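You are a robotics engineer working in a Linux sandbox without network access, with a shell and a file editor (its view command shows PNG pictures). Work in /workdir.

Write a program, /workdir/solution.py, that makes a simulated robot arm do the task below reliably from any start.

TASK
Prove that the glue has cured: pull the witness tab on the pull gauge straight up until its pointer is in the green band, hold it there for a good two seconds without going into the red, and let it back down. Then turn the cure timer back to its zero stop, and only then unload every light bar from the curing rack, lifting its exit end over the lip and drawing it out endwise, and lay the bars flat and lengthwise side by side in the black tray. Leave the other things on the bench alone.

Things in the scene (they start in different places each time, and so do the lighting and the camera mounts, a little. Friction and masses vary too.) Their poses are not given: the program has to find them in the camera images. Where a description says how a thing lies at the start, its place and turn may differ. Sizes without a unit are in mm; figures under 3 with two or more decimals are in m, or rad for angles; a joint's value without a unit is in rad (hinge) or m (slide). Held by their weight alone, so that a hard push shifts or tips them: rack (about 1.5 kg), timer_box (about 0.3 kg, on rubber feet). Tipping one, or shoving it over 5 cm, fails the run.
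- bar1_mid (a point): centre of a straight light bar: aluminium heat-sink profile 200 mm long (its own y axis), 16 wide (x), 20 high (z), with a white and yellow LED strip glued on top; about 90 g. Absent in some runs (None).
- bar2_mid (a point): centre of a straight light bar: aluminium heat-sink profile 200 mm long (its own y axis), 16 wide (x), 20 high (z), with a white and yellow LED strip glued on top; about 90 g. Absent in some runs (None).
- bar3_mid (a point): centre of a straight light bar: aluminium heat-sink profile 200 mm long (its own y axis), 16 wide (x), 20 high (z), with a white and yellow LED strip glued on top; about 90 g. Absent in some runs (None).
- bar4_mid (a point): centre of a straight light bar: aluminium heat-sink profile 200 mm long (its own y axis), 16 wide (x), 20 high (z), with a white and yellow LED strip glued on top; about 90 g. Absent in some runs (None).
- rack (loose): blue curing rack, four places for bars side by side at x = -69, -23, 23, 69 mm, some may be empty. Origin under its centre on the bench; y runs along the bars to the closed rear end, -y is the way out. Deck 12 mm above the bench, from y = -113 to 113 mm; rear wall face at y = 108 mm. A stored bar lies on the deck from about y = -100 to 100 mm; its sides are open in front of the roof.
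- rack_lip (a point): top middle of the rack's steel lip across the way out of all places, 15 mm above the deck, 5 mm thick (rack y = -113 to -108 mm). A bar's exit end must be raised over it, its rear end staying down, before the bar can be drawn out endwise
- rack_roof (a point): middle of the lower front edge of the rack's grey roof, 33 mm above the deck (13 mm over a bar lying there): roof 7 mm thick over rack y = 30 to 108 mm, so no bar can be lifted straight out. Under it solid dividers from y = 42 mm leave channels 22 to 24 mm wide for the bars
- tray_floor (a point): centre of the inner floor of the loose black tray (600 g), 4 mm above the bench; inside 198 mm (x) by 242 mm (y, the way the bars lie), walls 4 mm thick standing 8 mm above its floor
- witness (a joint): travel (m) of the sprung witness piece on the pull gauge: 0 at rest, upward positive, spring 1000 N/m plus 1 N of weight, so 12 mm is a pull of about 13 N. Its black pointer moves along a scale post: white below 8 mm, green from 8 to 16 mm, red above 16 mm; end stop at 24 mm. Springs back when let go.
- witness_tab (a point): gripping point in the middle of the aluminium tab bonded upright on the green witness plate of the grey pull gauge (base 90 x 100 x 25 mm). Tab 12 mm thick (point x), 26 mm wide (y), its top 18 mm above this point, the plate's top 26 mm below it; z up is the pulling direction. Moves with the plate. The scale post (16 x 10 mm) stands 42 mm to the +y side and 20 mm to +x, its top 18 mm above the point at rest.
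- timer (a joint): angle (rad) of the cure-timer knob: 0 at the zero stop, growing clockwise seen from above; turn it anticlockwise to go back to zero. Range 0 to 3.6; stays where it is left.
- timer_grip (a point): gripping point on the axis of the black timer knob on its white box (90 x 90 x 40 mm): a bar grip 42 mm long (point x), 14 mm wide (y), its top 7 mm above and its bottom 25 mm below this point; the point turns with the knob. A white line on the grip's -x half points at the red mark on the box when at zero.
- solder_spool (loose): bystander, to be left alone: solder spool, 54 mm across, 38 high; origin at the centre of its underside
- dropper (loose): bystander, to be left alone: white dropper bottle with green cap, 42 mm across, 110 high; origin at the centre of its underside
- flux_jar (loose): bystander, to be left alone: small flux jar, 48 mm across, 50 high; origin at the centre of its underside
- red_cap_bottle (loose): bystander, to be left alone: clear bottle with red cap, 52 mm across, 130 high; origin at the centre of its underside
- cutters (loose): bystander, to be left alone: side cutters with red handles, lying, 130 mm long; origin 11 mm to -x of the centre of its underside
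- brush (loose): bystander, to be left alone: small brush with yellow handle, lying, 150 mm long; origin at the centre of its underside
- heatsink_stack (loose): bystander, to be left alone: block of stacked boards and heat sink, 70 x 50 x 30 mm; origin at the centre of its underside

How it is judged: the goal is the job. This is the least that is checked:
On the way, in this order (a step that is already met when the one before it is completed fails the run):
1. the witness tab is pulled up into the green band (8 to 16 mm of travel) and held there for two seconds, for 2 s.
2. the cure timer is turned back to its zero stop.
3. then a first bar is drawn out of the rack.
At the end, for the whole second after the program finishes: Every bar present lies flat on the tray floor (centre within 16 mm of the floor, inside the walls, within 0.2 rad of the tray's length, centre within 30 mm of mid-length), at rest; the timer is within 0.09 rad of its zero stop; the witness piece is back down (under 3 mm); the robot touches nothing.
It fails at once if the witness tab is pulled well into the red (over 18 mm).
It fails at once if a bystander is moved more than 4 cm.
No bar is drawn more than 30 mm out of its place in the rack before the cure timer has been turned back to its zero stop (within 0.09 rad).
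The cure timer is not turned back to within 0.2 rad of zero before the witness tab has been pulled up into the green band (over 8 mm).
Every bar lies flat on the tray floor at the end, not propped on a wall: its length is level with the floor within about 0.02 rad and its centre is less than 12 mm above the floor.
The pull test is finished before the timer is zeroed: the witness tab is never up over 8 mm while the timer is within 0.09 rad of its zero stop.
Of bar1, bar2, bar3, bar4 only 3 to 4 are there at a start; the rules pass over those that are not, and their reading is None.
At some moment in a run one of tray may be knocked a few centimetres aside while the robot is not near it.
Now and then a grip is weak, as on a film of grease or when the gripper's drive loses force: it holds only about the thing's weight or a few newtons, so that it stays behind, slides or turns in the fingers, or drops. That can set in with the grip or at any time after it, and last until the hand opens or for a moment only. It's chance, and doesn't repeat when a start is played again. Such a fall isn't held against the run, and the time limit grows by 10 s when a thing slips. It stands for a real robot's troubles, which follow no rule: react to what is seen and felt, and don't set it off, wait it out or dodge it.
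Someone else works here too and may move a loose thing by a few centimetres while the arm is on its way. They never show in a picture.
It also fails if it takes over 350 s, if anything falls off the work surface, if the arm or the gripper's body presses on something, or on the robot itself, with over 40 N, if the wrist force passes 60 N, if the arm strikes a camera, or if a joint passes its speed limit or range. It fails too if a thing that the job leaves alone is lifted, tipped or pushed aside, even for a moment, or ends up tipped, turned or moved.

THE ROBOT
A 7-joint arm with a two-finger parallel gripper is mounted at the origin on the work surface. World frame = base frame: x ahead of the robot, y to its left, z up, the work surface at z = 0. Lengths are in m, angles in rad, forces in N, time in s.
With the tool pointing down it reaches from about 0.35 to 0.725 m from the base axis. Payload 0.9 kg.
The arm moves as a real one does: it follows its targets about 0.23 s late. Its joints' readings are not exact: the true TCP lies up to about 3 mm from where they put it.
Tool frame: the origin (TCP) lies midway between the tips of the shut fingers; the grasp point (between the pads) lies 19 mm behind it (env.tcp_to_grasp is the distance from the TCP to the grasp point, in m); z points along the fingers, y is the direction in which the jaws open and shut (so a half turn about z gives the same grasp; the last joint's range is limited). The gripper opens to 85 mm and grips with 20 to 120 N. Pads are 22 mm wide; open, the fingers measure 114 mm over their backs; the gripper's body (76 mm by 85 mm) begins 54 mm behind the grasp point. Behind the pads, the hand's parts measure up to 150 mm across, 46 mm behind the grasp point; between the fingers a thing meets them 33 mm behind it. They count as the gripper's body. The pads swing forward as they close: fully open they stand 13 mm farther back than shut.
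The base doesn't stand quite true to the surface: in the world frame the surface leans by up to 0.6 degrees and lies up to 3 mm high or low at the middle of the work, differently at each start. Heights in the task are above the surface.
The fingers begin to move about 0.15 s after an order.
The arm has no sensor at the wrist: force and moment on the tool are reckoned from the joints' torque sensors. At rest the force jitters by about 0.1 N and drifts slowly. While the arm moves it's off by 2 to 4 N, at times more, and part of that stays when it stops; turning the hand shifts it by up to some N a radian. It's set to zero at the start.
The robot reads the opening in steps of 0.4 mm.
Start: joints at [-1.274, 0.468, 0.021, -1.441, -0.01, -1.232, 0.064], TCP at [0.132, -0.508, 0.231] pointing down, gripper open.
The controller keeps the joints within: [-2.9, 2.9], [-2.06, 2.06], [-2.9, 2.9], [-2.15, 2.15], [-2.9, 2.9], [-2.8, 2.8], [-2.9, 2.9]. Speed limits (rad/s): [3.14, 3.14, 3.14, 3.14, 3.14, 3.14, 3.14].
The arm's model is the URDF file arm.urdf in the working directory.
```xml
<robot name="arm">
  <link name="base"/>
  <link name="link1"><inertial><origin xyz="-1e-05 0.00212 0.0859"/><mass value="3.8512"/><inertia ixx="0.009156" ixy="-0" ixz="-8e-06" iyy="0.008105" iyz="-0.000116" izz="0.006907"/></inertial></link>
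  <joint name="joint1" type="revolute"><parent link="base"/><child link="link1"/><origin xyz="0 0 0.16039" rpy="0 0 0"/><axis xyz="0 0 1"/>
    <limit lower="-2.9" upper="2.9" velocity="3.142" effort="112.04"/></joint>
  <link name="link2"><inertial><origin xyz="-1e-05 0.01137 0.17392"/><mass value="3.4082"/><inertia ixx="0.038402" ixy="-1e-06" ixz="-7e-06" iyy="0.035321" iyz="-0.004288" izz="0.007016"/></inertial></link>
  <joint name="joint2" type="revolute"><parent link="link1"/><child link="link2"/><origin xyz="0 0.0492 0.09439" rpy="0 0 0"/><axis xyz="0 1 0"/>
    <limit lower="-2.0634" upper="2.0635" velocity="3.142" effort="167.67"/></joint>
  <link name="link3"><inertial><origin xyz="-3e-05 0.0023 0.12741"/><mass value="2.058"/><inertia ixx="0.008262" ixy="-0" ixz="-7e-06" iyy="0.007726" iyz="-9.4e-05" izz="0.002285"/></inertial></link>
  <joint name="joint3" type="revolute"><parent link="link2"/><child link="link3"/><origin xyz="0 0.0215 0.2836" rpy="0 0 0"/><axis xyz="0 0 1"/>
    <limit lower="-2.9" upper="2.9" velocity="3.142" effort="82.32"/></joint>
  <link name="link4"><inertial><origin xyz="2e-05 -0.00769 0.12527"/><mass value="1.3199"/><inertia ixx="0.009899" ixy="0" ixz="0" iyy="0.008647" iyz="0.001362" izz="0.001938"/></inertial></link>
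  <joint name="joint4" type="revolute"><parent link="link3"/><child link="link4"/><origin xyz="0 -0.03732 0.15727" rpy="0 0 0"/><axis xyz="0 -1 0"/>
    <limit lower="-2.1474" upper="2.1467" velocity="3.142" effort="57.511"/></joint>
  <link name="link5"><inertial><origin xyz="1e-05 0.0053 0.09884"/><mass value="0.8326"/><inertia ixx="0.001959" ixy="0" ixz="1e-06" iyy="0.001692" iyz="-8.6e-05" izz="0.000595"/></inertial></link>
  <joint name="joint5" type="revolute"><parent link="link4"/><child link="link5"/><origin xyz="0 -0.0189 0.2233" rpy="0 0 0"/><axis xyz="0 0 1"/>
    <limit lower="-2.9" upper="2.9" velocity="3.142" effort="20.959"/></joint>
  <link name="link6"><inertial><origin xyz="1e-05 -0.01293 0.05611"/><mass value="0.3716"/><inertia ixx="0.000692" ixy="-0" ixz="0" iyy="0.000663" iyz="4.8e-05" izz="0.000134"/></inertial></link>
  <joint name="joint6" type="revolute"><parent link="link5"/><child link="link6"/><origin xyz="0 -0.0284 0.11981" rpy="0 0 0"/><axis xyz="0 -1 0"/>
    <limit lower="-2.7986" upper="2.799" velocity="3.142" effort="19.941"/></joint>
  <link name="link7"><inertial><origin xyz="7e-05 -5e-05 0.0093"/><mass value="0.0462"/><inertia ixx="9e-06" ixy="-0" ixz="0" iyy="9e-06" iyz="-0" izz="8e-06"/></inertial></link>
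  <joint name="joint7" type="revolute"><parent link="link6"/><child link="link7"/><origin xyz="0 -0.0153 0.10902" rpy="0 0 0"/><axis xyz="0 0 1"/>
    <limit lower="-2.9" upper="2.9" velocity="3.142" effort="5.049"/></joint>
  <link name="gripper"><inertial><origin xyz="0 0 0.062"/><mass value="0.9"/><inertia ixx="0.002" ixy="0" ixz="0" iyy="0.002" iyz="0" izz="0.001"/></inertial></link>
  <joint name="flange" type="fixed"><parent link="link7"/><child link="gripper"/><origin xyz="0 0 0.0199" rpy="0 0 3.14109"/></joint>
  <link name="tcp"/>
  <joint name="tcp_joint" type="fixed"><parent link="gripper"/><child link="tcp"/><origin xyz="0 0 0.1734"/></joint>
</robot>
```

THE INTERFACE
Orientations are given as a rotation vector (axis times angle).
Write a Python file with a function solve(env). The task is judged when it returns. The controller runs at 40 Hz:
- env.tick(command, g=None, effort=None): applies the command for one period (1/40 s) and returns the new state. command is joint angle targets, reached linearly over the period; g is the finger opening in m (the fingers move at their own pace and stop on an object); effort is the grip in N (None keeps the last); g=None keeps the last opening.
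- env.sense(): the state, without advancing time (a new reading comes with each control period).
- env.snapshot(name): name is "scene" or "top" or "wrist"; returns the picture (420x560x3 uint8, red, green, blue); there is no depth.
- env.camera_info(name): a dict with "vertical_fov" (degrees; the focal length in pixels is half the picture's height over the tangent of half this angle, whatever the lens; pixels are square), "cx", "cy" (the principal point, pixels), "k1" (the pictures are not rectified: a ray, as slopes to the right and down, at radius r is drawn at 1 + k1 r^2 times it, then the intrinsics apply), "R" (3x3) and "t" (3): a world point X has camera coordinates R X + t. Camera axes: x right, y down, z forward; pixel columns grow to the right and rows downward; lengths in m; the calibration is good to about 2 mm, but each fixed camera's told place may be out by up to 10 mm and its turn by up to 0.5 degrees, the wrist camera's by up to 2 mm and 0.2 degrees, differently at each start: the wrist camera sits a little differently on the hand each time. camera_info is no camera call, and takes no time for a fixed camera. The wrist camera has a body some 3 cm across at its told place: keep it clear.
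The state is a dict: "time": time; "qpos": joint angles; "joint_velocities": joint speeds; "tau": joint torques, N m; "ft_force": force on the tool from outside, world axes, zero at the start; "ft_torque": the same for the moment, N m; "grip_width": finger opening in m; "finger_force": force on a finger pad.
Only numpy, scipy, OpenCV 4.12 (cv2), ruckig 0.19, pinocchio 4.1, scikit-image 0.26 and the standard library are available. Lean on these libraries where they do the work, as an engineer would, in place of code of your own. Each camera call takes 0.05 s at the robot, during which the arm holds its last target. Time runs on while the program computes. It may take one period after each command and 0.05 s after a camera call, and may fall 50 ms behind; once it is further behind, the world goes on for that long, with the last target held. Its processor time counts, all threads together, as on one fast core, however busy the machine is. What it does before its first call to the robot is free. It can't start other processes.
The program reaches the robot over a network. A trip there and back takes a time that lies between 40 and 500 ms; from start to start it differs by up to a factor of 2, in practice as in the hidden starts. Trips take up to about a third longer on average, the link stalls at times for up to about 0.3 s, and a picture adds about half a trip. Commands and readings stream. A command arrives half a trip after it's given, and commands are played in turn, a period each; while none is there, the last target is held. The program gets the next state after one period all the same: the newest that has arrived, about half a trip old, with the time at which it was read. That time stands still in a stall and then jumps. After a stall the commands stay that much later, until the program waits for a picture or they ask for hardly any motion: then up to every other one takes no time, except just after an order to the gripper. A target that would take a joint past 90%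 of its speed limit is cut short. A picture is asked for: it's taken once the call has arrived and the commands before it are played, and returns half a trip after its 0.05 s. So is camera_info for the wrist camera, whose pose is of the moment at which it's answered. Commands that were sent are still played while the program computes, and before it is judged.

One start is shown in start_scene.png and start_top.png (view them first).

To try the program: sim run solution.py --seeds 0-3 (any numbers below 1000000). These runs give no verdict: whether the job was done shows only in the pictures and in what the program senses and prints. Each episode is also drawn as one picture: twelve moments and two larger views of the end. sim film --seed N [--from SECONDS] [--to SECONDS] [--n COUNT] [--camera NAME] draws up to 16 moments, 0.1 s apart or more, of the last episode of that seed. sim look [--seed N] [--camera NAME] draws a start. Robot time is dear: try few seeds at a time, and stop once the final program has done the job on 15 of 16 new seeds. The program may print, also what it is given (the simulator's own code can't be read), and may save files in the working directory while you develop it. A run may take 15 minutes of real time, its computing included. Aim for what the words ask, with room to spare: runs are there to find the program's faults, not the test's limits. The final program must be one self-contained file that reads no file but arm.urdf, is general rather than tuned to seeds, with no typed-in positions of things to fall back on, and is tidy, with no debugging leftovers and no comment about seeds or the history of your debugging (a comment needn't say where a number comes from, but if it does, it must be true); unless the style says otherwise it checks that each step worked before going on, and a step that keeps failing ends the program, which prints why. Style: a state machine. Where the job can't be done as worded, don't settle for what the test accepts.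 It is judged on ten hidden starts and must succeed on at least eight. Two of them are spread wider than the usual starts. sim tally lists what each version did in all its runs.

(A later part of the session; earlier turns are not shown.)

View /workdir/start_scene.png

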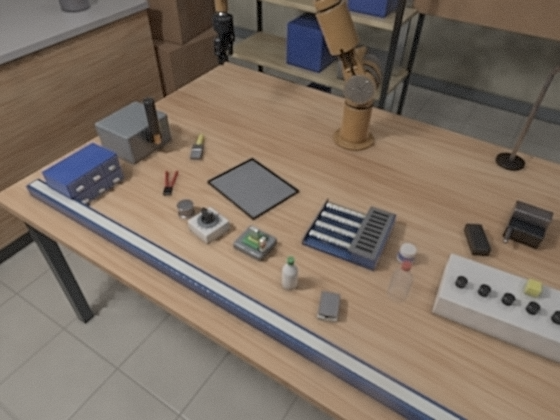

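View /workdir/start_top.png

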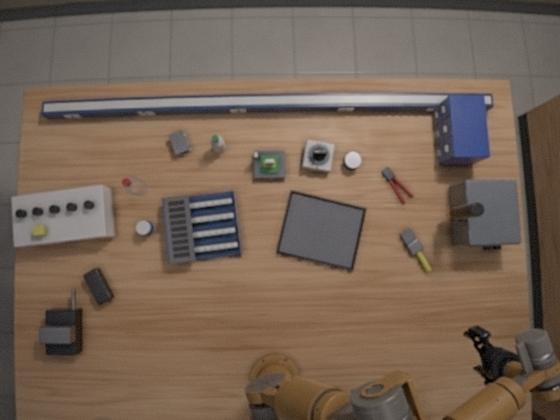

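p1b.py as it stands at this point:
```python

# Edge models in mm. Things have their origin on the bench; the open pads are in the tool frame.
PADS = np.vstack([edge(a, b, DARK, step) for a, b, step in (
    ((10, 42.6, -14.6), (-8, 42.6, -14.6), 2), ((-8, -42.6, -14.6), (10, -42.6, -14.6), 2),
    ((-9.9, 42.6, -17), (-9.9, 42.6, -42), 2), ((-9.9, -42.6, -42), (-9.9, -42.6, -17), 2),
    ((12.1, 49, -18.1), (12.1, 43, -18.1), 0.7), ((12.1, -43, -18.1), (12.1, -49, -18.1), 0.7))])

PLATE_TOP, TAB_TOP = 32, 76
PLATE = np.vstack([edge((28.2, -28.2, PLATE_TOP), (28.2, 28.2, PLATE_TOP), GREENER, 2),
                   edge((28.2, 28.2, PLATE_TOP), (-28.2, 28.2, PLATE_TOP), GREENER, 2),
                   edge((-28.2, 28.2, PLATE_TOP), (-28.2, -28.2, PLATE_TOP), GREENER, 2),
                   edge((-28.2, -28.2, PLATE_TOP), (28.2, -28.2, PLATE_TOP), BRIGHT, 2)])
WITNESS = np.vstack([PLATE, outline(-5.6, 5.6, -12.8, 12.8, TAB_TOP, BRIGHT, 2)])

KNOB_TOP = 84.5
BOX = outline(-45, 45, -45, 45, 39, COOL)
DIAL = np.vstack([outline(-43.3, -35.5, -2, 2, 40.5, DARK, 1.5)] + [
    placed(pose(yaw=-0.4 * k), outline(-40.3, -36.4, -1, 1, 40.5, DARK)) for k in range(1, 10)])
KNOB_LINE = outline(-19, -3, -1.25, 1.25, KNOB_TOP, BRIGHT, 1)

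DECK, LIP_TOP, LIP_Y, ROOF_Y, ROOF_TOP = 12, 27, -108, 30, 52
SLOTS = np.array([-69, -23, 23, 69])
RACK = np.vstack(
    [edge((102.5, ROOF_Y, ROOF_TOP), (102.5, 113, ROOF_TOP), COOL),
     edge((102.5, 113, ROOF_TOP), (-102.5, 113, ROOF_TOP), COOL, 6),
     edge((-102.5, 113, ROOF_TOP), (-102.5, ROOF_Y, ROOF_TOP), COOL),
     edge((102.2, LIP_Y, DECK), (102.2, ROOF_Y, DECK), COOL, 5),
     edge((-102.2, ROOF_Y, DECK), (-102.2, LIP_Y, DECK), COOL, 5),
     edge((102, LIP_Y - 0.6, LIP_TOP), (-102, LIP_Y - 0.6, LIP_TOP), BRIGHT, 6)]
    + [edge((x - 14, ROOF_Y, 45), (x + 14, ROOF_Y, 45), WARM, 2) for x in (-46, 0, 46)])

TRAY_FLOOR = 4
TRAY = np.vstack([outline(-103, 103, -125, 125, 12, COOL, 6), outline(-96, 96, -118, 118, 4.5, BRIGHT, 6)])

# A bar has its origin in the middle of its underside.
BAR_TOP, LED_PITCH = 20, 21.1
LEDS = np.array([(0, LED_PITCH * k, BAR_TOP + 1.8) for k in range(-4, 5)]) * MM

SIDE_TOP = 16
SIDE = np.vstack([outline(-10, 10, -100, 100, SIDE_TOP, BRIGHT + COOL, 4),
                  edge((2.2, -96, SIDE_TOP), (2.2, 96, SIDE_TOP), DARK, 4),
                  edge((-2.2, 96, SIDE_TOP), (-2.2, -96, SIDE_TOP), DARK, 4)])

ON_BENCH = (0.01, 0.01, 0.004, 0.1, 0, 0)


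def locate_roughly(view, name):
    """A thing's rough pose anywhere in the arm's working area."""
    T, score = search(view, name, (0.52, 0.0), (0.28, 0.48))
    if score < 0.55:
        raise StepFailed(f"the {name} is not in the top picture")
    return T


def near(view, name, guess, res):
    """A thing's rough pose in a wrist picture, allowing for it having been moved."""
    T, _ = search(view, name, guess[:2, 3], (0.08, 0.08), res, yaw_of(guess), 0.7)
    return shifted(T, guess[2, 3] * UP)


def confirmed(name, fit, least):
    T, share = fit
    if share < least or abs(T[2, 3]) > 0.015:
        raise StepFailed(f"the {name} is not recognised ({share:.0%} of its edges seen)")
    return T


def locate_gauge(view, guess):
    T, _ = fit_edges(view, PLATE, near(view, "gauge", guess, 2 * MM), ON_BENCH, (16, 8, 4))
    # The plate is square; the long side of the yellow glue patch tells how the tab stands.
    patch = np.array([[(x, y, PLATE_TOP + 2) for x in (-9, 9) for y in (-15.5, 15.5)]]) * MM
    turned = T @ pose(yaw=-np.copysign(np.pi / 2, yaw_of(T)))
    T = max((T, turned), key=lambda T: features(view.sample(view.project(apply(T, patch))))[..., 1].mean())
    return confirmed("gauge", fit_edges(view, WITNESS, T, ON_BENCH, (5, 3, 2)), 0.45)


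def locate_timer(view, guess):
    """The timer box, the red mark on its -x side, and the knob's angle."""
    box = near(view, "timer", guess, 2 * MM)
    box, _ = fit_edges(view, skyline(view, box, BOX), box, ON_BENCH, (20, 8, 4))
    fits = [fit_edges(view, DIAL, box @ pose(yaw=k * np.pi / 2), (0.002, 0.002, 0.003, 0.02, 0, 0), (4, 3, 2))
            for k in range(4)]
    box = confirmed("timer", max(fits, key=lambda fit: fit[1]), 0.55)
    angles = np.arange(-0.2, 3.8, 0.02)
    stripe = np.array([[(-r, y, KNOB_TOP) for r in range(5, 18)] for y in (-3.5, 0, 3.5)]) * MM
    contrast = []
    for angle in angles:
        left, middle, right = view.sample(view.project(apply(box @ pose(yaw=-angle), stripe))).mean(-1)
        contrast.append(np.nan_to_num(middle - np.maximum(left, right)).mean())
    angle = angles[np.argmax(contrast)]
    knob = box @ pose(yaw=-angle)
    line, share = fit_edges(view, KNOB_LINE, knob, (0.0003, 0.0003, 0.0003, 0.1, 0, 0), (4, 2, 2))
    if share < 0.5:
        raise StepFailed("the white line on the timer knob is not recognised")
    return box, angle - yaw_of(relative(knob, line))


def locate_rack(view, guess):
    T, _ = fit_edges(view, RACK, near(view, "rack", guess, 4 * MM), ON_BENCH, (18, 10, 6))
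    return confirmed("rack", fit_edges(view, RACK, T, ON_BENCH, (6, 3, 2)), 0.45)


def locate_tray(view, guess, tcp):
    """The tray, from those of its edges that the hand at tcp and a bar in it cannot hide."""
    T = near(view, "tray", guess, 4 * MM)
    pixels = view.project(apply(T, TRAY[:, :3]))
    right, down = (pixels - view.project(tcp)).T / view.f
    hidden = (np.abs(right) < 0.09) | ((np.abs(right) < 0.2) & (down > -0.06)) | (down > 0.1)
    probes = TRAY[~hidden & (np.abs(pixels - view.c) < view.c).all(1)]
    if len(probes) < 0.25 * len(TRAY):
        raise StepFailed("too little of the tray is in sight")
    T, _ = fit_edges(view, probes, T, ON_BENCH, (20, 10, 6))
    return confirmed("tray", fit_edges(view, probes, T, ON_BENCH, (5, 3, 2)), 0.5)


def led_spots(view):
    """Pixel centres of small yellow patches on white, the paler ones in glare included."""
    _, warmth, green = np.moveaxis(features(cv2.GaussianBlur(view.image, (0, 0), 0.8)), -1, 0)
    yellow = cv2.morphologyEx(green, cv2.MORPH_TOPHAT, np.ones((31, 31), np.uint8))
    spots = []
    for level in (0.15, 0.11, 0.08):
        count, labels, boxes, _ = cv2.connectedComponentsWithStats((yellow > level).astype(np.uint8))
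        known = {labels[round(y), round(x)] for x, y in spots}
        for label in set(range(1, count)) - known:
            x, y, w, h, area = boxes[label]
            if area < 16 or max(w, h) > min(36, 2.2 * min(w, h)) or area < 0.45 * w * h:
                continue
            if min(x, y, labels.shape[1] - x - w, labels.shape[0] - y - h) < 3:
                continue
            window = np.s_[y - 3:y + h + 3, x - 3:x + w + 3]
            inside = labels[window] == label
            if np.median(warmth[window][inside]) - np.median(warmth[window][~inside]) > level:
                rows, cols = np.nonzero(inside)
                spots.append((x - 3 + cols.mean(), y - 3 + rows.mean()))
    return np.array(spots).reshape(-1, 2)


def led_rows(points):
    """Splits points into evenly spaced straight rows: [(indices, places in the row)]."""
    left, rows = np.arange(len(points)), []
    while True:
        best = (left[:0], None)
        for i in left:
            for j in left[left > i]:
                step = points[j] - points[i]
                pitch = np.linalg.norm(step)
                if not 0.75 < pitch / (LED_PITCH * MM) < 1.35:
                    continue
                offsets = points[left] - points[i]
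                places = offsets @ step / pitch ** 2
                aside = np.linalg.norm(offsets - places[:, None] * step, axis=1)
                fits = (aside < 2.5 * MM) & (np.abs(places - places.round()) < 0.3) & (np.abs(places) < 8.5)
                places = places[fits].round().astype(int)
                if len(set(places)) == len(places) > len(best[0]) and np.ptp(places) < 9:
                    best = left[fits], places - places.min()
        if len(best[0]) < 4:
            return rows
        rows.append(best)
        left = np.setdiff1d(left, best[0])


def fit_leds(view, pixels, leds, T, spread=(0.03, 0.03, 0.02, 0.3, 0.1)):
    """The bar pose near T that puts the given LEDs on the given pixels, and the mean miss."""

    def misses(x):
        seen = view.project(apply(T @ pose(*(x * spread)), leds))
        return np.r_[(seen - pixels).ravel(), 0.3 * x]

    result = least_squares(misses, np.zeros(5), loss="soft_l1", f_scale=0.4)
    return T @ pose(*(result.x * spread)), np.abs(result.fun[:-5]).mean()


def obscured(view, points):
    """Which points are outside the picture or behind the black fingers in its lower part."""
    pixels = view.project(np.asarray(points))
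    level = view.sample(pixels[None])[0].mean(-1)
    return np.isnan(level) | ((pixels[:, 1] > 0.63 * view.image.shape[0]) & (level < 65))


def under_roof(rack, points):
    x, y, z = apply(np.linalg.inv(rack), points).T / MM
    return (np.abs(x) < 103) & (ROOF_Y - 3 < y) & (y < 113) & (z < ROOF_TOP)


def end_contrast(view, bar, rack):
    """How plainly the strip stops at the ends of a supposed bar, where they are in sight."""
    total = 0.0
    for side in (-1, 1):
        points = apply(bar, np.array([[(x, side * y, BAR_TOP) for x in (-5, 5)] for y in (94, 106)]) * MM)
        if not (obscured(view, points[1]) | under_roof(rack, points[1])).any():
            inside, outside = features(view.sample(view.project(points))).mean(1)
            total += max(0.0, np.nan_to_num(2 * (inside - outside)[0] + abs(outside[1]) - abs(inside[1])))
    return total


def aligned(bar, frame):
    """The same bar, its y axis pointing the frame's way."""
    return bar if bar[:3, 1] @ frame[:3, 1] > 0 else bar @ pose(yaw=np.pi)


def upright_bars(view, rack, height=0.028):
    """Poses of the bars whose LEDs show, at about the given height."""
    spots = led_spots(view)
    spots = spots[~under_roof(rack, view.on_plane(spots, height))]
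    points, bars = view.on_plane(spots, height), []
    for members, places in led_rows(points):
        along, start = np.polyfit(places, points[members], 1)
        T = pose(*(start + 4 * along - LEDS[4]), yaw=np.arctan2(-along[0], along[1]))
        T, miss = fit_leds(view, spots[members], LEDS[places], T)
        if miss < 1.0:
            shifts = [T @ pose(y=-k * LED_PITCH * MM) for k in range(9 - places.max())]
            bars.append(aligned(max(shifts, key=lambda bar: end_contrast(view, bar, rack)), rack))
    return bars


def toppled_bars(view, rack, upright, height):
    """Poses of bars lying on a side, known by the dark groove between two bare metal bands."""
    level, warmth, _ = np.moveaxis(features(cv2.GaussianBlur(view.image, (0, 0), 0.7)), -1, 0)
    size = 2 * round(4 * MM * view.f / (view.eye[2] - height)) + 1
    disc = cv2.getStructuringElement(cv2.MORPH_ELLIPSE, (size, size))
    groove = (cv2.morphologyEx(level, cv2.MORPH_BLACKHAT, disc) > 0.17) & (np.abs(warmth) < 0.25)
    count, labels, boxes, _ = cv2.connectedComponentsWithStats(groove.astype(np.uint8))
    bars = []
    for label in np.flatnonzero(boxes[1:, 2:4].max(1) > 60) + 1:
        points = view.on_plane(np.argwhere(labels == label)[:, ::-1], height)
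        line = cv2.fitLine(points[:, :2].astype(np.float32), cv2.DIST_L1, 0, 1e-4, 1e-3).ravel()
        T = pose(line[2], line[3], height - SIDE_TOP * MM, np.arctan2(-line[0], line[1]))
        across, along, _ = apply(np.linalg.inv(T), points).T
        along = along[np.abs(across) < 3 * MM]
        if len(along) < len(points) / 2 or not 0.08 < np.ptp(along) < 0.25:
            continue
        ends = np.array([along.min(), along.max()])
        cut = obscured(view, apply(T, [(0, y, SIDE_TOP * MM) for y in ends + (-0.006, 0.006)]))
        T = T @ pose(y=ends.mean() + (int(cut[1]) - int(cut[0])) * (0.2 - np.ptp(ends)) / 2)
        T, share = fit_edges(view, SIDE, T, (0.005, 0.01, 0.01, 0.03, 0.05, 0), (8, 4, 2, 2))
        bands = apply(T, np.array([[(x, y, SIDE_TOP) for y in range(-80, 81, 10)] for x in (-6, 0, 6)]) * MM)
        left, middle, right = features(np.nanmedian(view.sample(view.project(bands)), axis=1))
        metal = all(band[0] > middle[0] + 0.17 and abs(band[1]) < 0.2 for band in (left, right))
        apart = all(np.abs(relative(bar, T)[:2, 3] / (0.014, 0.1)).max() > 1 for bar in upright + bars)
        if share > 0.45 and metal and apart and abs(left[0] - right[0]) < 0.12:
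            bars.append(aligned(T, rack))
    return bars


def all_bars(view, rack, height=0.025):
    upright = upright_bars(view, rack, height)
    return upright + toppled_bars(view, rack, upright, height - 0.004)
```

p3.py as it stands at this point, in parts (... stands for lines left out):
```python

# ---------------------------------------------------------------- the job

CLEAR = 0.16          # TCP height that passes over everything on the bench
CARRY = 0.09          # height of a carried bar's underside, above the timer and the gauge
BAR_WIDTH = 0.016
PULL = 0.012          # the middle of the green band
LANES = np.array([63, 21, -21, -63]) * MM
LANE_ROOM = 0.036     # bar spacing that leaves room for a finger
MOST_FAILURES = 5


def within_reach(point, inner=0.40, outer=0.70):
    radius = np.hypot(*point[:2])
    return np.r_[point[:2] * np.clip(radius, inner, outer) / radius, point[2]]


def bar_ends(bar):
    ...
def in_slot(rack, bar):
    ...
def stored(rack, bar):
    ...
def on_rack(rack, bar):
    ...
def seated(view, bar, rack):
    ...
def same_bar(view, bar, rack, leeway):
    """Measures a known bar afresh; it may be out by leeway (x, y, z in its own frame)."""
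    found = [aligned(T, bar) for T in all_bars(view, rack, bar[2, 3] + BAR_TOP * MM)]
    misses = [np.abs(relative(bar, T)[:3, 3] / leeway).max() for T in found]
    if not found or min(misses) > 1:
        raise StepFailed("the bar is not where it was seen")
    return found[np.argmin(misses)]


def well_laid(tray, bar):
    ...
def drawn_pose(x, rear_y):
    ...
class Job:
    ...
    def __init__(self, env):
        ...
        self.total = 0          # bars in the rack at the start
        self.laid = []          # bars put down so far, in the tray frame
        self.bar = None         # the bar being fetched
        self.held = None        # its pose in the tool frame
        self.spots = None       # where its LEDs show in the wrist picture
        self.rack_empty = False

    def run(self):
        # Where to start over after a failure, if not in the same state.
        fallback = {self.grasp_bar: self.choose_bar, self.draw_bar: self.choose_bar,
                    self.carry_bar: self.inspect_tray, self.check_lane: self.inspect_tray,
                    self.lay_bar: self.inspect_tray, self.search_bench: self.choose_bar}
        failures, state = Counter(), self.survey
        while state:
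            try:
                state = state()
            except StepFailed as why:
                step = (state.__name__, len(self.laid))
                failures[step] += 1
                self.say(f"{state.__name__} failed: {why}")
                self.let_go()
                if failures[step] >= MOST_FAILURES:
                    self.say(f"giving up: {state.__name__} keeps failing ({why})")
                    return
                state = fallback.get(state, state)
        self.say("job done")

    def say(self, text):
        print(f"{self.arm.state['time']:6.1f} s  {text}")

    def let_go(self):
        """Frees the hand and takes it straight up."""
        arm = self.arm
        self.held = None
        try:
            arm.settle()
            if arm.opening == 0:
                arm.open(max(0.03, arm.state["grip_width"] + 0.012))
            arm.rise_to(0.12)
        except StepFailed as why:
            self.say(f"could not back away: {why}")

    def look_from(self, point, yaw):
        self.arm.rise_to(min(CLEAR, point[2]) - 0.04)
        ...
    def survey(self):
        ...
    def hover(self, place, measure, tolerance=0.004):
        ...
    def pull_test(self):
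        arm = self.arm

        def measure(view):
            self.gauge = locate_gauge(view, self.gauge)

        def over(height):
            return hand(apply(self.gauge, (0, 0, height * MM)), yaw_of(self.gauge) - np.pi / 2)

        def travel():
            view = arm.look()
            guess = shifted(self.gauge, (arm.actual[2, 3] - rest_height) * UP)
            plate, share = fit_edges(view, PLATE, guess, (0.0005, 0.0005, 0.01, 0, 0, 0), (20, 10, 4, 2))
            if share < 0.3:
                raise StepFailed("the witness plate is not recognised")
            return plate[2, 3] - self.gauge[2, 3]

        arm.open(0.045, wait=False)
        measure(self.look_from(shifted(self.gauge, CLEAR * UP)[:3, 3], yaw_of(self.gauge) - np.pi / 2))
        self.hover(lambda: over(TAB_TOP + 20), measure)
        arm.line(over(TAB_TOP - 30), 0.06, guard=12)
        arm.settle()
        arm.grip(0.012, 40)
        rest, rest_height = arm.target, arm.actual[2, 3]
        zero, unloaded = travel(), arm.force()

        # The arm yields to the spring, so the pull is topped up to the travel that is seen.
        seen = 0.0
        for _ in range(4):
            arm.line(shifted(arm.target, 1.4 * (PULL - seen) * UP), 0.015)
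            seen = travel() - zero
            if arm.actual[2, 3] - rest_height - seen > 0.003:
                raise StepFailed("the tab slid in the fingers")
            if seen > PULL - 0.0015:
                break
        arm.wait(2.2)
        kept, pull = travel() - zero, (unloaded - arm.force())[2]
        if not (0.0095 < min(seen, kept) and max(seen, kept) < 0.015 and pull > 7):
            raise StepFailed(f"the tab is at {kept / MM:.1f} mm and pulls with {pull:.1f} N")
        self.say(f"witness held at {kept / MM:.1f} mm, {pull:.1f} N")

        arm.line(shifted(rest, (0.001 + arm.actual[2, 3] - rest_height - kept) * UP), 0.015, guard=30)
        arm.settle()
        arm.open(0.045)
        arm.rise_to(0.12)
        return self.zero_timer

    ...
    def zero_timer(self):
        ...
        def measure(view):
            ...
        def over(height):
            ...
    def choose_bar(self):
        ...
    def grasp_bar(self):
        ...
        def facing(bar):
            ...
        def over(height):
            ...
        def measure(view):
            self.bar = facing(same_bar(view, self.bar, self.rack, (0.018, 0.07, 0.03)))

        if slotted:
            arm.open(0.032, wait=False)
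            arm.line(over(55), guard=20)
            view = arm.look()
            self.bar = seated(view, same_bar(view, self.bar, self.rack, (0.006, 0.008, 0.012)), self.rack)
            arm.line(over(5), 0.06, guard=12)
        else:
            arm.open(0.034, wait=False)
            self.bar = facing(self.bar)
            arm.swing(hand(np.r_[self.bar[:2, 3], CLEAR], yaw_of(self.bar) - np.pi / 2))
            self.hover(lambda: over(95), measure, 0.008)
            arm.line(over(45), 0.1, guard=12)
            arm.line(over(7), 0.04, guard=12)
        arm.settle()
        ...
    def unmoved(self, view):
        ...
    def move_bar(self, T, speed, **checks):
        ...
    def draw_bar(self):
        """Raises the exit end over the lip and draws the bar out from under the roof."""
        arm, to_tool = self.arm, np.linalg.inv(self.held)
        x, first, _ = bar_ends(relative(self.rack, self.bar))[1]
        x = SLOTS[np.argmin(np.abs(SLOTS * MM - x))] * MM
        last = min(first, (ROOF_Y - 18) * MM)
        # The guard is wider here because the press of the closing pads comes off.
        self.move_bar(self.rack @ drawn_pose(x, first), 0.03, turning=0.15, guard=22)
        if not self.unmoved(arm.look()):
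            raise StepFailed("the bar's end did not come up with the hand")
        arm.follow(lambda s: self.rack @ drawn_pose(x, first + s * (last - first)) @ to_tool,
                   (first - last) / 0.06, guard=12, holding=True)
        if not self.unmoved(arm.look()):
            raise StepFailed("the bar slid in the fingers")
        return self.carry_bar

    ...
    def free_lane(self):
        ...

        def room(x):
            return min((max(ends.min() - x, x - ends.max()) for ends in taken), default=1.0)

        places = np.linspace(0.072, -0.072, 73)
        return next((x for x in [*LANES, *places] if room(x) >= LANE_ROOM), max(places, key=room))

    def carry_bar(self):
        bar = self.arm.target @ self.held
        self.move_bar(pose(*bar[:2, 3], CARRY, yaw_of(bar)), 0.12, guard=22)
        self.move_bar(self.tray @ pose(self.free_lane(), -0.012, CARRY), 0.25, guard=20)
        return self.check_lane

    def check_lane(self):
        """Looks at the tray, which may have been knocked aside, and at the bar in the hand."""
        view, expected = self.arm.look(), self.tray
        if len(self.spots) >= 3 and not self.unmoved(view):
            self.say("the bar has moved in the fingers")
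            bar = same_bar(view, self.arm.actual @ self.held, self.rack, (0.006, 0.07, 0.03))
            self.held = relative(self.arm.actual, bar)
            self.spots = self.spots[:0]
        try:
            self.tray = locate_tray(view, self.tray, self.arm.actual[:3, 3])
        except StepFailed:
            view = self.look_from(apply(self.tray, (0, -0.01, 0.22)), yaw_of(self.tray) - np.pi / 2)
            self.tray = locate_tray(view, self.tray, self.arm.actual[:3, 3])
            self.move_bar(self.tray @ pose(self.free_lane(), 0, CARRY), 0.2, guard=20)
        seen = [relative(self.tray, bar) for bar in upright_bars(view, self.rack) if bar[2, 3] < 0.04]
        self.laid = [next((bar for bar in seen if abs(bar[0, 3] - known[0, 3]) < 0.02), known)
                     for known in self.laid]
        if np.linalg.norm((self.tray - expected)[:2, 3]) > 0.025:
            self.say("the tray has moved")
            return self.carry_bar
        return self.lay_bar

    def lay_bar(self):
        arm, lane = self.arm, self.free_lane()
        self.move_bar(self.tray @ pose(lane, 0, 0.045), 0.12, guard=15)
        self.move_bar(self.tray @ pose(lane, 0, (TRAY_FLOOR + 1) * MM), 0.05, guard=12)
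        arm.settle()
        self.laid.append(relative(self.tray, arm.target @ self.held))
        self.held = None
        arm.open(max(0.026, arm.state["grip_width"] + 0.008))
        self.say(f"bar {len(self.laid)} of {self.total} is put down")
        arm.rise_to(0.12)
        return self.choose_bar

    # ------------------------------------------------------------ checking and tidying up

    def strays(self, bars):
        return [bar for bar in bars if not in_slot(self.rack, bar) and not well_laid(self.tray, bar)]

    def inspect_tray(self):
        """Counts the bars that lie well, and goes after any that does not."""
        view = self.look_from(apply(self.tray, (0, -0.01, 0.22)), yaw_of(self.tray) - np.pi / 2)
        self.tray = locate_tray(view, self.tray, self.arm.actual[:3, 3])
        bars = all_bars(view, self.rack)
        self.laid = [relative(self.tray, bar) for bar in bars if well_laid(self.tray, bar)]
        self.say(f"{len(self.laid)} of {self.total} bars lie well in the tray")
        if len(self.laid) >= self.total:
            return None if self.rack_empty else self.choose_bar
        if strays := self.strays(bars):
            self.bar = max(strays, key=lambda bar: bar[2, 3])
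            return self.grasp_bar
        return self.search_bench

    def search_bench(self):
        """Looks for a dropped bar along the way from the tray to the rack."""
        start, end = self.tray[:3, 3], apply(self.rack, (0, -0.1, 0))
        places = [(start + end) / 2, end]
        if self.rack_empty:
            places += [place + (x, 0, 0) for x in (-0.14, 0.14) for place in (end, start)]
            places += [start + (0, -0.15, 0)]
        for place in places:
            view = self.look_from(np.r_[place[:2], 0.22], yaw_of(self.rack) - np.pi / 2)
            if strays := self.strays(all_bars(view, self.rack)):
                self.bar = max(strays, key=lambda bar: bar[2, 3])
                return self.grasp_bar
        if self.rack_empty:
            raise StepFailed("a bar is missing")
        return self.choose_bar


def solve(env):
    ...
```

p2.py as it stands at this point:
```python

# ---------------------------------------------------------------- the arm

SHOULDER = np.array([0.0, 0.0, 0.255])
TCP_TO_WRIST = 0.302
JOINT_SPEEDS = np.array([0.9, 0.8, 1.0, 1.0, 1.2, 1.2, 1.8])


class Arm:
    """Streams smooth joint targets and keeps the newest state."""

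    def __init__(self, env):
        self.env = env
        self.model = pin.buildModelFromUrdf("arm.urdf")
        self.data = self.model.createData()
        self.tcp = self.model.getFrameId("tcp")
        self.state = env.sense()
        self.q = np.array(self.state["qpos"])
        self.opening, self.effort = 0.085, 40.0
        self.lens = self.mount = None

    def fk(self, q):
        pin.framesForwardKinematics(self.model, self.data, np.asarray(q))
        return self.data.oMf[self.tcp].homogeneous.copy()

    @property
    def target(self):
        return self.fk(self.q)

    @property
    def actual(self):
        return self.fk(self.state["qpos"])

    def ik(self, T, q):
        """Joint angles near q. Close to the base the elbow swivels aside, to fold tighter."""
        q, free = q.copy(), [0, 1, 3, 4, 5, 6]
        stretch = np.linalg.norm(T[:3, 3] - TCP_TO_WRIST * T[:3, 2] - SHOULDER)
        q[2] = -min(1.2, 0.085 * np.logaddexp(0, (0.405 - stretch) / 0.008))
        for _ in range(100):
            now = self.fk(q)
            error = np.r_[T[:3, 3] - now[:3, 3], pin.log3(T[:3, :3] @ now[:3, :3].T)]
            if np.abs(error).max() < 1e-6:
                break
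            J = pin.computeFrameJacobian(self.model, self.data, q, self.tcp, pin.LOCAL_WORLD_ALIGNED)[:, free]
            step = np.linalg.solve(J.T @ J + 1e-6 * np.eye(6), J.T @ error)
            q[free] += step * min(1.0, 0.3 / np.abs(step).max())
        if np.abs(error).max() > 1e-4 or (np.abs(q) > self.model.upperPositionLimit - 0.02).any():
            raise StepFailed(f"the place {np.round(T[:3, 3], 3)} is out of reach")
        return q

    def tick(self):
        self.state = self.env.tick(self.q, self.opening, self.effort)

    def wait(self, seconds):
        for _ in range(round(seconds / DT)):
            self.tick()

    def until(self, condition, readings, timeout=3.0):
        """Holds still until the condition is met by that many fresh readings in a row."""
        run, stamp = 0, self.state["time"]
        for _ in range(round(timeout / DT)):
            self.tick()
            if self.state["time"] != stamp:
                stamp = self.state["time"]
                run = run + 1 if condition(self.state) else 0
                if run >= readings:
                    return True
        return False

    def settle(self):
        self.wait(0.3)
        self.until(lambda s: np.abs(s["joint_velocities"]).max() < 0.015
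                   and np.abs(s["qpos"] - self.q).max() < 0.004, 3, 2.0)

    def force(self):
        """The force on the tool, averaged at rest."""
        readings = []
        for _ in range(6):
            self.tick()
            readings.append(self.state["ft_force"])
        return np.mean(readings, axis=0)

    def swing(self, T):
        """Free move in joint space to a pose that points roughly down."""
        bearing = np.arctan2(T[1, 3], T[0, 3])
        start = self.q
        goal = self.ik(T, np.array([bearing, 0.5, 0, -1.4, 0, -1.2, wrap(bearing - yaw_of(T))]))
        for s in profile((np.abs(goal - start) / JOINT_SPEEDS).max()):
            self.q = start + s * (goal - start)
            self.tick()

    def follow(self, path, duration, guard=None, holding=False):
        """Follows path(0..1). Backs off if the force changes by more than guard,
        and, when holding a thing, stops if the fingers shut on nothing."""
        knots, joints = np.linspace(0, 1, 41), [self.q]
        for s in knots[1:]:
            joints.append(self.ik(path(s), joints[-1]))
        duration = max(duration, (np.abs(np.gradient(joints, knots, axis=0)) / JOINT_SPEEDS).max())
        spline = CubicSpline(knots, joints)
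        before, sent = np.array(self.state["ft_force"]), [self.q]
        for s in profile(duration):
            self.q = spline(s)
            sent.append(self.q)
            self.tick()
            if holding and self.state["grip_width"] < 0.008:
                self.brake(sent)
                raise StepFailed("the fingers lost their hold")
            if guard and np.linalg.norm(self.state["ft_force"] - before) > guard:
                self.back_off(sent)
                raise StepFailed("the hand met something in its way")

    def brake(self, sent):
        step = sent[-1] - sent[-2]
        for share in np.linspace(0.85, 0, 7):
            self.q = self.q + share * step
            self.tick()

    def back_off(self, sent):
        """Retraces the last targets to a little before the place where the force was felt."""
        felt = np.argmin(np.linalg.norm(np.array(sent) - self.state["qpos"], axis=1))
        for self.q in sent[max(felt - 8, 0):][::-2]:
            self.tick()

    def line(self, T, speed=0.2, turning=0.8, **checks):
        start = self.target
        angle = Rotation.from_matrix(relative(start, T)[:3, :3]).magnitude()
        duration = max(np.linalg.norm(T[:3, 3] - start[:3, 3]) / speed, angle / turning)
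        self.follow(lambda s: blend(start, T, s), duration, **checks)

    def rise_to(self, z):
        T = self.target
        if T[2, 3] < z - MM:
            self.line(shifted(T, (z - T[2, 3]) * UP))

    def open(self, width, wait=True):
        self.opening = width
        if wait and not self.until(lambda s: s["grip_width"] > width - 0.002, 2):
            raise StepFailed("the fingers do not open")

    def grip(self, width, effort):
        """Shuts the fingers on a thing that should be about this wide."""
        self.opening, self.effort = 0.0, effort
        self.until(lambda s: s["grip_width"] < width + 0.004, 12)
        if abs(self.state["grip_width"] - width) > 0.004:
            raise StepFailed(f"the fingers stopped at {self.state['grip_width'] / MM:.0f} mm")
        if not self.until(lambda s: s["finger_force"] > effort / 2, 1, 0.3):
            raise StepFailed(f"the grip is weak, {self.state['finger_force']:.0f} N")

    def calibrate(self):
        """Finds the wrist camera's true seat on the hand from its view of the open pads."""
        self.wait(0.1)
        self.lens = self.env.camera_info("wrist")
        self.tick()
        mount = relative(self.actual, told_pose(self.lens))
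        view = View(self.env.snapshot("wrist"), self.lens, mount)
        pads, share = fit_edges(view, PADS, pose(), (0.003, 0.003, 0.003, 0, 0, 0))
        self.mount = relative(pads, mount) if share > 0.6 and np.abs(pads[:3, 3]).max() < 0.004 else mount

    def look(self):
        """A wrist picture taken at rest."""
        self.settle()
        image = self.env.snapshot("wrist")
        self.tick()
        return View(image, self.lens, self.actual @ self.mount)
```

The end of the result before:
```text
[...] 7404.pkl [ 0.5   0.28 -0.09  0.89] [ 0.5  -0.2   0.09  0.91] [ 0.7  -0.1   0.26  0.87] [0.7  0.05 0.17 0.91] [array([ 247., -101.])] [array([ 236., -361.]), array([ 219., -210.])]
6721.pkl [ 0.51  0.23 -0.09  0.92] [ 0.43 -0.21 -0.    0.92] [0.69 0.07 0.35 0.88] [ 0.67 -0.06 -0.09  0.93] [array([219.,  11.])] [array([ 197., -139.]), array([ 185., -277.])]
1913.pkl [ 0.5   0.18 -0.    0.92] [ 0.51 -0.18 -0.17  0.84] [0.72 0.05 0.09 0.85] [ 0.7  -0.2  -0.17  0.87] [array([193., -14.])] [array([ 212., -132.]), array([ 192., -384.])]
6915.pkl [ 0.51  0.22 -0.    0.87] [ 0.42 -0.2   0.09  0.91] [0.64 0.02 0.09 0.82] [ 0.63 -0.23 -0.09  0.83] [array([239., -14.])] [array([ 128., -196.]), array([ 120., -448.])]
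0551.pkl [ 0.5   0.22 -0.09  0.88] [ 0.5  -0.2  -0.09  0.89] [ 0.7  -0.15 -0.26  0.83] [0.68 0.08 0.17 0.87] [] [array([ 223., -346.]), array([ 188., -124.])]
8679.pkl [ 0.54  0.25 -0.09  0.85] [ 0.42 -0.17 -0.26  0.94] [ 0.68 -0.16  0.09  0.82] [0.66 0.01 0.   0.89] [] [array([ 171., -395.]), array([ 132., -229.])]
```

```bash
cd /workdir; python - <<'E'
s=open('p1b.py').read()
a=s.index('def end_contrast'); b=s.index('def aligned')
s=s[:a]+'''def slid_to_fit(view, bar, places, rack):
    """A row of fewer than nine LEDs leaves the bar's ends open: takes the choice by which the
    white strip shows up to the ends and not beyond, as far as they are in sight."""
    ys = np.arange(-220, 112, 3.0) * MM
    rails = apply(bar, [[(x * MM, y, BAR_TOP * MM) for y in ys] for x in (-5, 5)])
    colours = features(view.sample(view.project(rails))).mean(0)
    row = (ys > LEDS[0, 1]) & (ys < LEDS[places.max(), 1])
    unlike = np.abs(colours - np.nanmedian(colours[row], axis=0))[:, :2] @ (3.0, 4.0)
    votes = np.where(obscured(view, rails[0]) | under_roof(rack, rails[0]), 0, 0.5 - np.clip(unlike, 0, 1))

    def score(middle):
        reach = np.abs(ys - middle)
        return np.nansum(votes[reach < 0.099]) - np.nansum(votes[(reach > 0.101) & (reach < 0.112)])

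    return bar @ pose(y=max(-LED_PITCH * MM * np.arange(9 - places.max()), key=score))


'''+s[b:]
s=s.replace('''            shifts = [T @ pose(y=-k * LED_PITCH * MM) for k in range(9 - places.max())]
            bars.append(aligned(max(shifts, key=lambda bar: end_contrast(view, bar, rack)), rack))
''','''            bars.append(aligned(slid_to_fit(view, T, places, rack), rack))
''')
s=s.replace("(0.005, 0.01, 0.01, 0.03, 0.05, 0), (8, 4, 2, 2))","(0.003, 0.01, 0, 0.03, 0, 0), (8, 4, 2))")
s=s.replace("features(np.nanmedian(view.sample(view.project(bands)), axis=1))","features(np.median(np.nan_to_num(view.sample(view.project(bands))), axis=1))")
s=s.replace("share > 0.45 and metal","share > 0.3 and metal")
s=s.replace('''"""Poses of bars lying on a side, known by the dark groove between two bare metal bands."""''','''"""Poses of bars lying on a side, known by the dark groove between two bare metal bands.
    They are taken to be level, their upper side at the given height."""''')
a=s.index('def all_bars')
s=s[:a]+'''def all_bars(view, rack, floor):
    """All bars in sight that lie at about the height floor."""
    upright = upright_bars(view, rack, floor + BAR_TOP * MM)
    return upright + toppled_bars(view, rack, upright, floor + SIDE_TOP * MM)

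'''
open('p1b.py','w').write(s)

s=open('p3.py').read()
s=s.replace("all_bars(view, rack, bar[2, 3] + BAR_TOP * MM)","all_bars(view, rack, bar[2, 3])")
s=s.replace("bars = all_bars(view, self.rack)","bars = all_bars(view, self.rack, self.tray[2, 3] + TRAY_FLOOR * MM)")
s=s.replace("self.strays(all_bars(view, self.rack))","self.strays(all_bars(view, self.rack, (start[2] + end[2]) / 2))")
s=s.replace("CARRY = 0.09 ","CARRY = 0.105").replace("BAR_WIDTH = 0.016\n","").replace("MOST_FAILURES = 5\n","MOST_FAILURES = 5\nTIME_LIMIT = 335\n")
s=s.replace("(ROOF_Y - 18)","(ROOF_Y - 16)")
a=s.index('    def run('); b=s.index('    def say')
s=s[:a]+'''    def run(self):
        failures, state, chooser = Counter(), self.survey, None
        while state:
            if self.arm.state["time"] > TIME_LIMIT:
                self.say(f"giving up: out of time before {state.__name__}")
                return
            try:
                following = state()
                if following == self.grasp_bar:
                    chooser = state
                state = following
            except StepFailed as why:
                self.say(f"{state.__name__} failed: {why}")
                step = (state.__name__, len(self.laid))
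                failures[step] += 1
                name, state = state.__name__, self.recover(state, chooser)
                if failures[step] >= MOST_FAILURES:
                    self.say(f"giving up: {name} keeps failing ({why})")
                    return
        self.say("job done")

    def recover(self, failed, chooser):
        """Makes the hand safe after a failure; returns the state to go on with."""
        self.arm.settle()
        if failed in (self.carry_bar, self.check_lane) and self.arm.holds():
            return self.carry_bar
        self.let_go()
        return {self.grasp_bar: chooser, self.draw_bar: self.choose_bar, self.search_bench: self.choose_bar,
                self.carry_bar: self.inspect_tray, self.check_lane: self.inspect_tray,
                self.lay_bar: self.inspect_tray}.get(failed, failed)

'''+s[b:]
s=s.replace('''            arm.settle()
            if arm.opening == 0:''','''            if arm.opening == 0:''')
s=s.replace('''            self.hover(lambda: over(95), measure, 0.008)
''','''            self.hover(lambda: over(95), measure, 0.008)
            if in_slot(self.rack, self.bar):
                return self.choose_bar
''')
a=s.index('    def carry_bar'); b=s.index('    def lay_bar')
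s=s[:a]+'''    def carry_bar(self):
        bar = self.arm.target @ self.held
        over_lane = self.tray @ pose(self.free_lane(), -0.012)
        over_lane[2, 3] = height = self.timer[2, 3] + CARRY
        self.move_bar(pose(*bar[:2, 3], height, yaw_of(bar)), 0.12, guard=22)
        self.move_bar(over_lane, 0.25, guard=20)
        return self.check_lane

    def check_lane(self):
        """Looks at the bar in the hand and at the tray, which may have been knocked aside."""
        arm, expected = self.arm, self.tray
        view = arm.look()
        if not arm.holds():
            raise StepFailed("the fingers lost their hold")
        if len(self.spots) >= 3 and not self.unmoved(view):
            self.say("the bar has moved in the fingers")
            self.spots = self.spots[:0]
            bar = same_bar(view, arm.actual @ self.held, self.rack, (0.006, 0.07, 0.03))
            self.held = relative(arm.actual, bar)
        try:
            self.tray = locate_tray(view, self.tray, arm.actual[:3, 3])
        except StepFailed:
            self.view_tray()
            return self.carry_bar
        seen = [relative(self.tray, bar) for bar in upright_bars(view, self.rack) if bar[2, 3] < 0.04]
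        self.laid = [next((bar for bar in seen if abs(bar[0, 3] - known[0, 3]) < 0.02), known)
                     for known in self.laid]
        if np.linalg.norm((self.tray - expected)[:2, 3]) > 0.025:
            self.say("the tray has moved")
            return self.carry_bar
        return self.lay_bar

'''+s[b:]
s=s.replace('''    def inspect_tray(self):
        """Counts the bars that lie well, and goes after any that does not."""
        view = self.look_from(apply(self.tray, (0, -0.01, 0.22)), yaw_of(self.tray) - np.pi / 2)
        self.tray = locate_tray(view, self.tray, self.arm.actual[:3, 3])
''','''    def view_tray(self):
        """Measures the tray from high enough to see all of it; returns the picture."""
        view = self.look_from(apply(self.tray, (0, 0.01, 0.24)), yaw_of(self.tray) - np.pi / 2)
        self.tray = locate_tray(view, self.tray, self.arm.actual[:3, 3])
        return view

    def inspect_tray(self):
        """Counts the bars that lie well, and goes after any that does not."""
        view = self.view_tray()
''')
s=s.replace('''        arm.open(0.045)
        arm.rise_to(0.12)''','''        arm.open(0.045)
        if travel() - zero > 0.002:
            raise StepFailed("the witness has not gone back down")
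        arm.rise_to(0.12)''')
open('p3.py','w').write(s)
s=open('p2.py').read()
s=s.replace('holding and self.state["grip_width"] < 0.008','holding and not self.holds()')
s=s.replace('''    def calibrate''','''    def holds(self):
        return self.opening == 0 and self.state["grip_width"] > 0.008

    def calibrate''')
open('p2.py','w').write(s)
E
cat > t.py <<'E'
exec(open('dev.py').read())
G,V=load(790703); R=pose(.4363,.2416,-.0043,.015)
for i in range(len(V)):
    t=time.time();u=upright_bars(V[i],R); b=toppled_bars(V[i],R,u,.013)
    print(i,*[str(p6(relative(R,x))[:3].round()) for x in u],*['\n  T'+str(p6(relative(R,x))) for x in b])
G,V=load(586220); R=pose(.4983,.1907,.0018,-.12)
for i in range(len(V)):
    u=upright_bars(V[i],R);b=toppled_bars(V[i],R,u,.02); print(i,*[str(p6(relative(R,x))[:3].round()) for x in u],*['FALSE' for x in b])
E
python t.py
```

```text
0 [-24.  -1.  12.] [69. -0. 13.] [-70.   2.  12.] [23.  0. 13.]
1 [68. -1. 13.] [-24.  -2.  12.] [22. -1. 12.]
2 [69. -2. 14.] [ 22. -86.  13.] [-24.  42.  12.]
3 [-24.  -2.  12.] [22. -1. 13.] [69. -2. 24.]
4 [ 69. -87.  31.]
5
6 [  70. -188.   21.] [-22.  -1.  14.] [24.  4. 10.]
7 [  69. -189.   21.]
8 [-24.  -1.  12.] [-70.   1.  12.] [23.  0. 12.]
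9 [-24.  -2.  12.] [22. -1. 13.] [-70.   1.  11.]
10 [22. -2. 13.] [-24.  -3.  13.] [-70.  43.  12.]
11 [-70.   0.  12.] [-24.  -2.  12.] [23. -1. 24.]
12 [ 23. -87.  30.] [  68. -190.   21.]
13
14 [-23.  -1.  12.] [-70.   2.  11.]
15 [-24.  -2.  12.] [-70.   0.  11.]
16 [-24. -24.  12.] [-70.   0.  12.]
17 [-70.  -0.  12.] [-23.  -3.  23.]
18 [-23. -87.  30.]
19 [  27. -400.    3.] 
  T[   9.107 -398.83     1.3      0.025    0.       0.   ]
20 [  58. -191.   22.] [  26. -401.    4.]
21 [  58. -191.   20.]
22 [-70.   2.  11.]
23 [-70.  -0.  12.]
24 [-70.  -0.  12.]
25 [-69.  -1.  23.]
26 [-69. -87.  30.]
27 [  27. -401.    3.] 
  T[   9.73  -399.409    1.3      0.022    0.       0.   ] 
  T[ -33.451 -196.363    1.3      1.436    0.       0.   ]
28 [  59. -190.   20.] 
  T[ -39.979 -206.676    1.3      1.32     0.       0.   ]
29 [  58. -191.   20.] 
  T[ -46.309 -209.669    1.3      1.276    0.       0.   ]
0 [20.  8.  8.] [71. -5. 18.]
1
2
3
4
5
6
7
8
9
10 [69.  1. 12.] [-70.  -1.  12.] [23.  3. 12.] [-23.   1.  12.]
11 [69.  0. 13.] [-24.   1.  12.] [23.  2. 12.]
12 [69. -0. 13.] [22.  1. 12.]
13 [-24.   0.  13.] [69.  0. 24.] [22.  2. 13.]
14 [ 69. -87.  30.]
15
16 [-69.  -1.  12.] [-23.   2.  12.] [23.  3. 12.]
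17 [-70.  -2.  12.] [-23.   0.  12.] [23.  2. 12.]
18 [-23.  -0.  13.] [23.  1. 13.] [-70.  41.  13.]
19 [-70.  -2.  13.] [-24.  -0.  12.] [23.  2. 24.]
20 [ 23. -87.  30.]
21 [  49. -354.    3.]
22 [-69.  -1.  11.] [-23.   2.  12.]
23 [-69.  -2.  13.] [-23.   0.  12.]
24 [-70.  -2.  13.] [-23.  -1.  13.]
25 [-69.  -1.  12.] [-23.   1.  12.]
26 [-69.  -2.  13.] [-23.   0.  13.]
27 [-70.  -3.  13.] [-23.  -0.  13.]
28 [-70.  -3.  13.] [-23.   0.  13.]
29 [-69.  -1.  12.] [-22.   2.  12.]
30 [-69.  -2.  13.] [-23.   0.  12.]
31 [-69.  -2.  13.] [-22.   0.  13.]
32 [-70.  -3.  13.] [-23.   1.  24.]
33 [-23. -87.  30.]
34 [  10. -368.    3.] [  53. -373.    3.]
35 [-69.  -1.  12.]
36 [-69.  -2.  13.]
37 [-69.  -3.  13.]
38 [-69.  -2.  24.]
39 [-69. -85.  30.]
40 [  10. -366.    3.] [ -31. -375.    3.] [  49. -353.    3.]
41
42 [  10. -365.    2.] [ -31. -373.    2.] [ -72. -380.    1.] [  54. -372.    1.]
```

```bash
cd /workdir; python - <<'E'
s=open('p1b.py').read()
a=s.index('def obscured'); b=s.index('def under_roof')
s=s[:a]+'''def obscured(view, points):
    """Which points are outside a wrist picture, or by the black fingers in its lower part."""
    black = (view.image.mean(-1) < 50).astype(np.uint8)
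    black[:int(0.65 * len(black))] = 0
    fingers = cv2.dilate(cv2.erode(black, np.ones((5, 5))), np.ones((31, 31)))
    pixels = view.project(points)[None].astype(np.float32)
    return cv2.remap(fingers, pixels, None, cv2.INTER_NEAREST, borderValue=1)[0] > 0


'''+s[b:]
s=s.replace("@ (3.0, 4.0)","@ (4.5, 4.0)")
open('p1b.py','w').write(s)
E
python t.py | grep -v '^[0-9]*$' | awk '{printf "%s\n",$0}' | egrep '^(6|7|8|19|20|21|27|28|29|34|40|42|10|11|16|17) |T'
```

```text
6 [  70. -188.   21.] [-22. -65.  14.] [ 24. -38.  10.]
7 [  69. -189.   21.]
8 [-24.  -1.  12.] [-70.   1.  12.] [23.  0. 12.]
10 [22. -2. 13.] [-24.  -3.  13.] [-70.  43.  12.]
11 [-70.   0.  12.] [-24.  -2.  12.] [23. -1. 24.]
16 [-24. -24.  12.] [-70.   0.  12.]
17 [-70.  -0.  12.] [-23.  -3.  23.]
19 [  27. -400.    3.] 
  T[   9.105 -398.862    1.3      0.025    0.       0.   ]
20 [  58. -191.   22.] [  26. -401.    4.]
21 [  58. -191.   20.]
27 [  27. -401.    3.] 
  T[   9.73  -399.414    1.3      0.022    0.       0.   ] 
  T[ -33.451 -196.363    1.3      1.436    0.       0.   ]
28 [  59. -190.   20.] 
  T[ -39.979 -206.676    1.3      1.32     0.       0.   ]
29 [  58. -191.   20.] 
  T[ -46.309 -209.664    1.3      1.276    0.       0.   ]
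10 [69.  1. 12.] [-70.  -1.  12.] [23.  3. 12.] [-23.   1.  12.]
11 [69.  0. 13.] [-24.   1.  12.] [23.  2. 12.]
16 [-69.  -1.  12.] [-23.   2.  12.] [23.  3. 12.]
17 [-70.  -2.  12.] [-23.   0.  12.] [23.  2. 12.]
19 [-70.  -2.  13.] [-24.  -0.  12.] [23.  2. 24.]
20 [ 23. -87.  30.]
21 [  49. -354.    3.]
27 [-70.  -3.  13.] [-23.  -0.  13.]
28 [-70.  -3.  13.] [-23.   0.  13.]
29 [-69.  -1.  12.] [-22.   2.  12.]
34 [  10. -368.    3.] [  49. -353.    3.]
40 [  10. -366.    3.] [ -31. -375.    3.] [  49. -353.    3.]
42 [  10. -365.    2.] [ -31. -373.    2.] [ -72. -380.    1.] [  50. -351.    2.]
```

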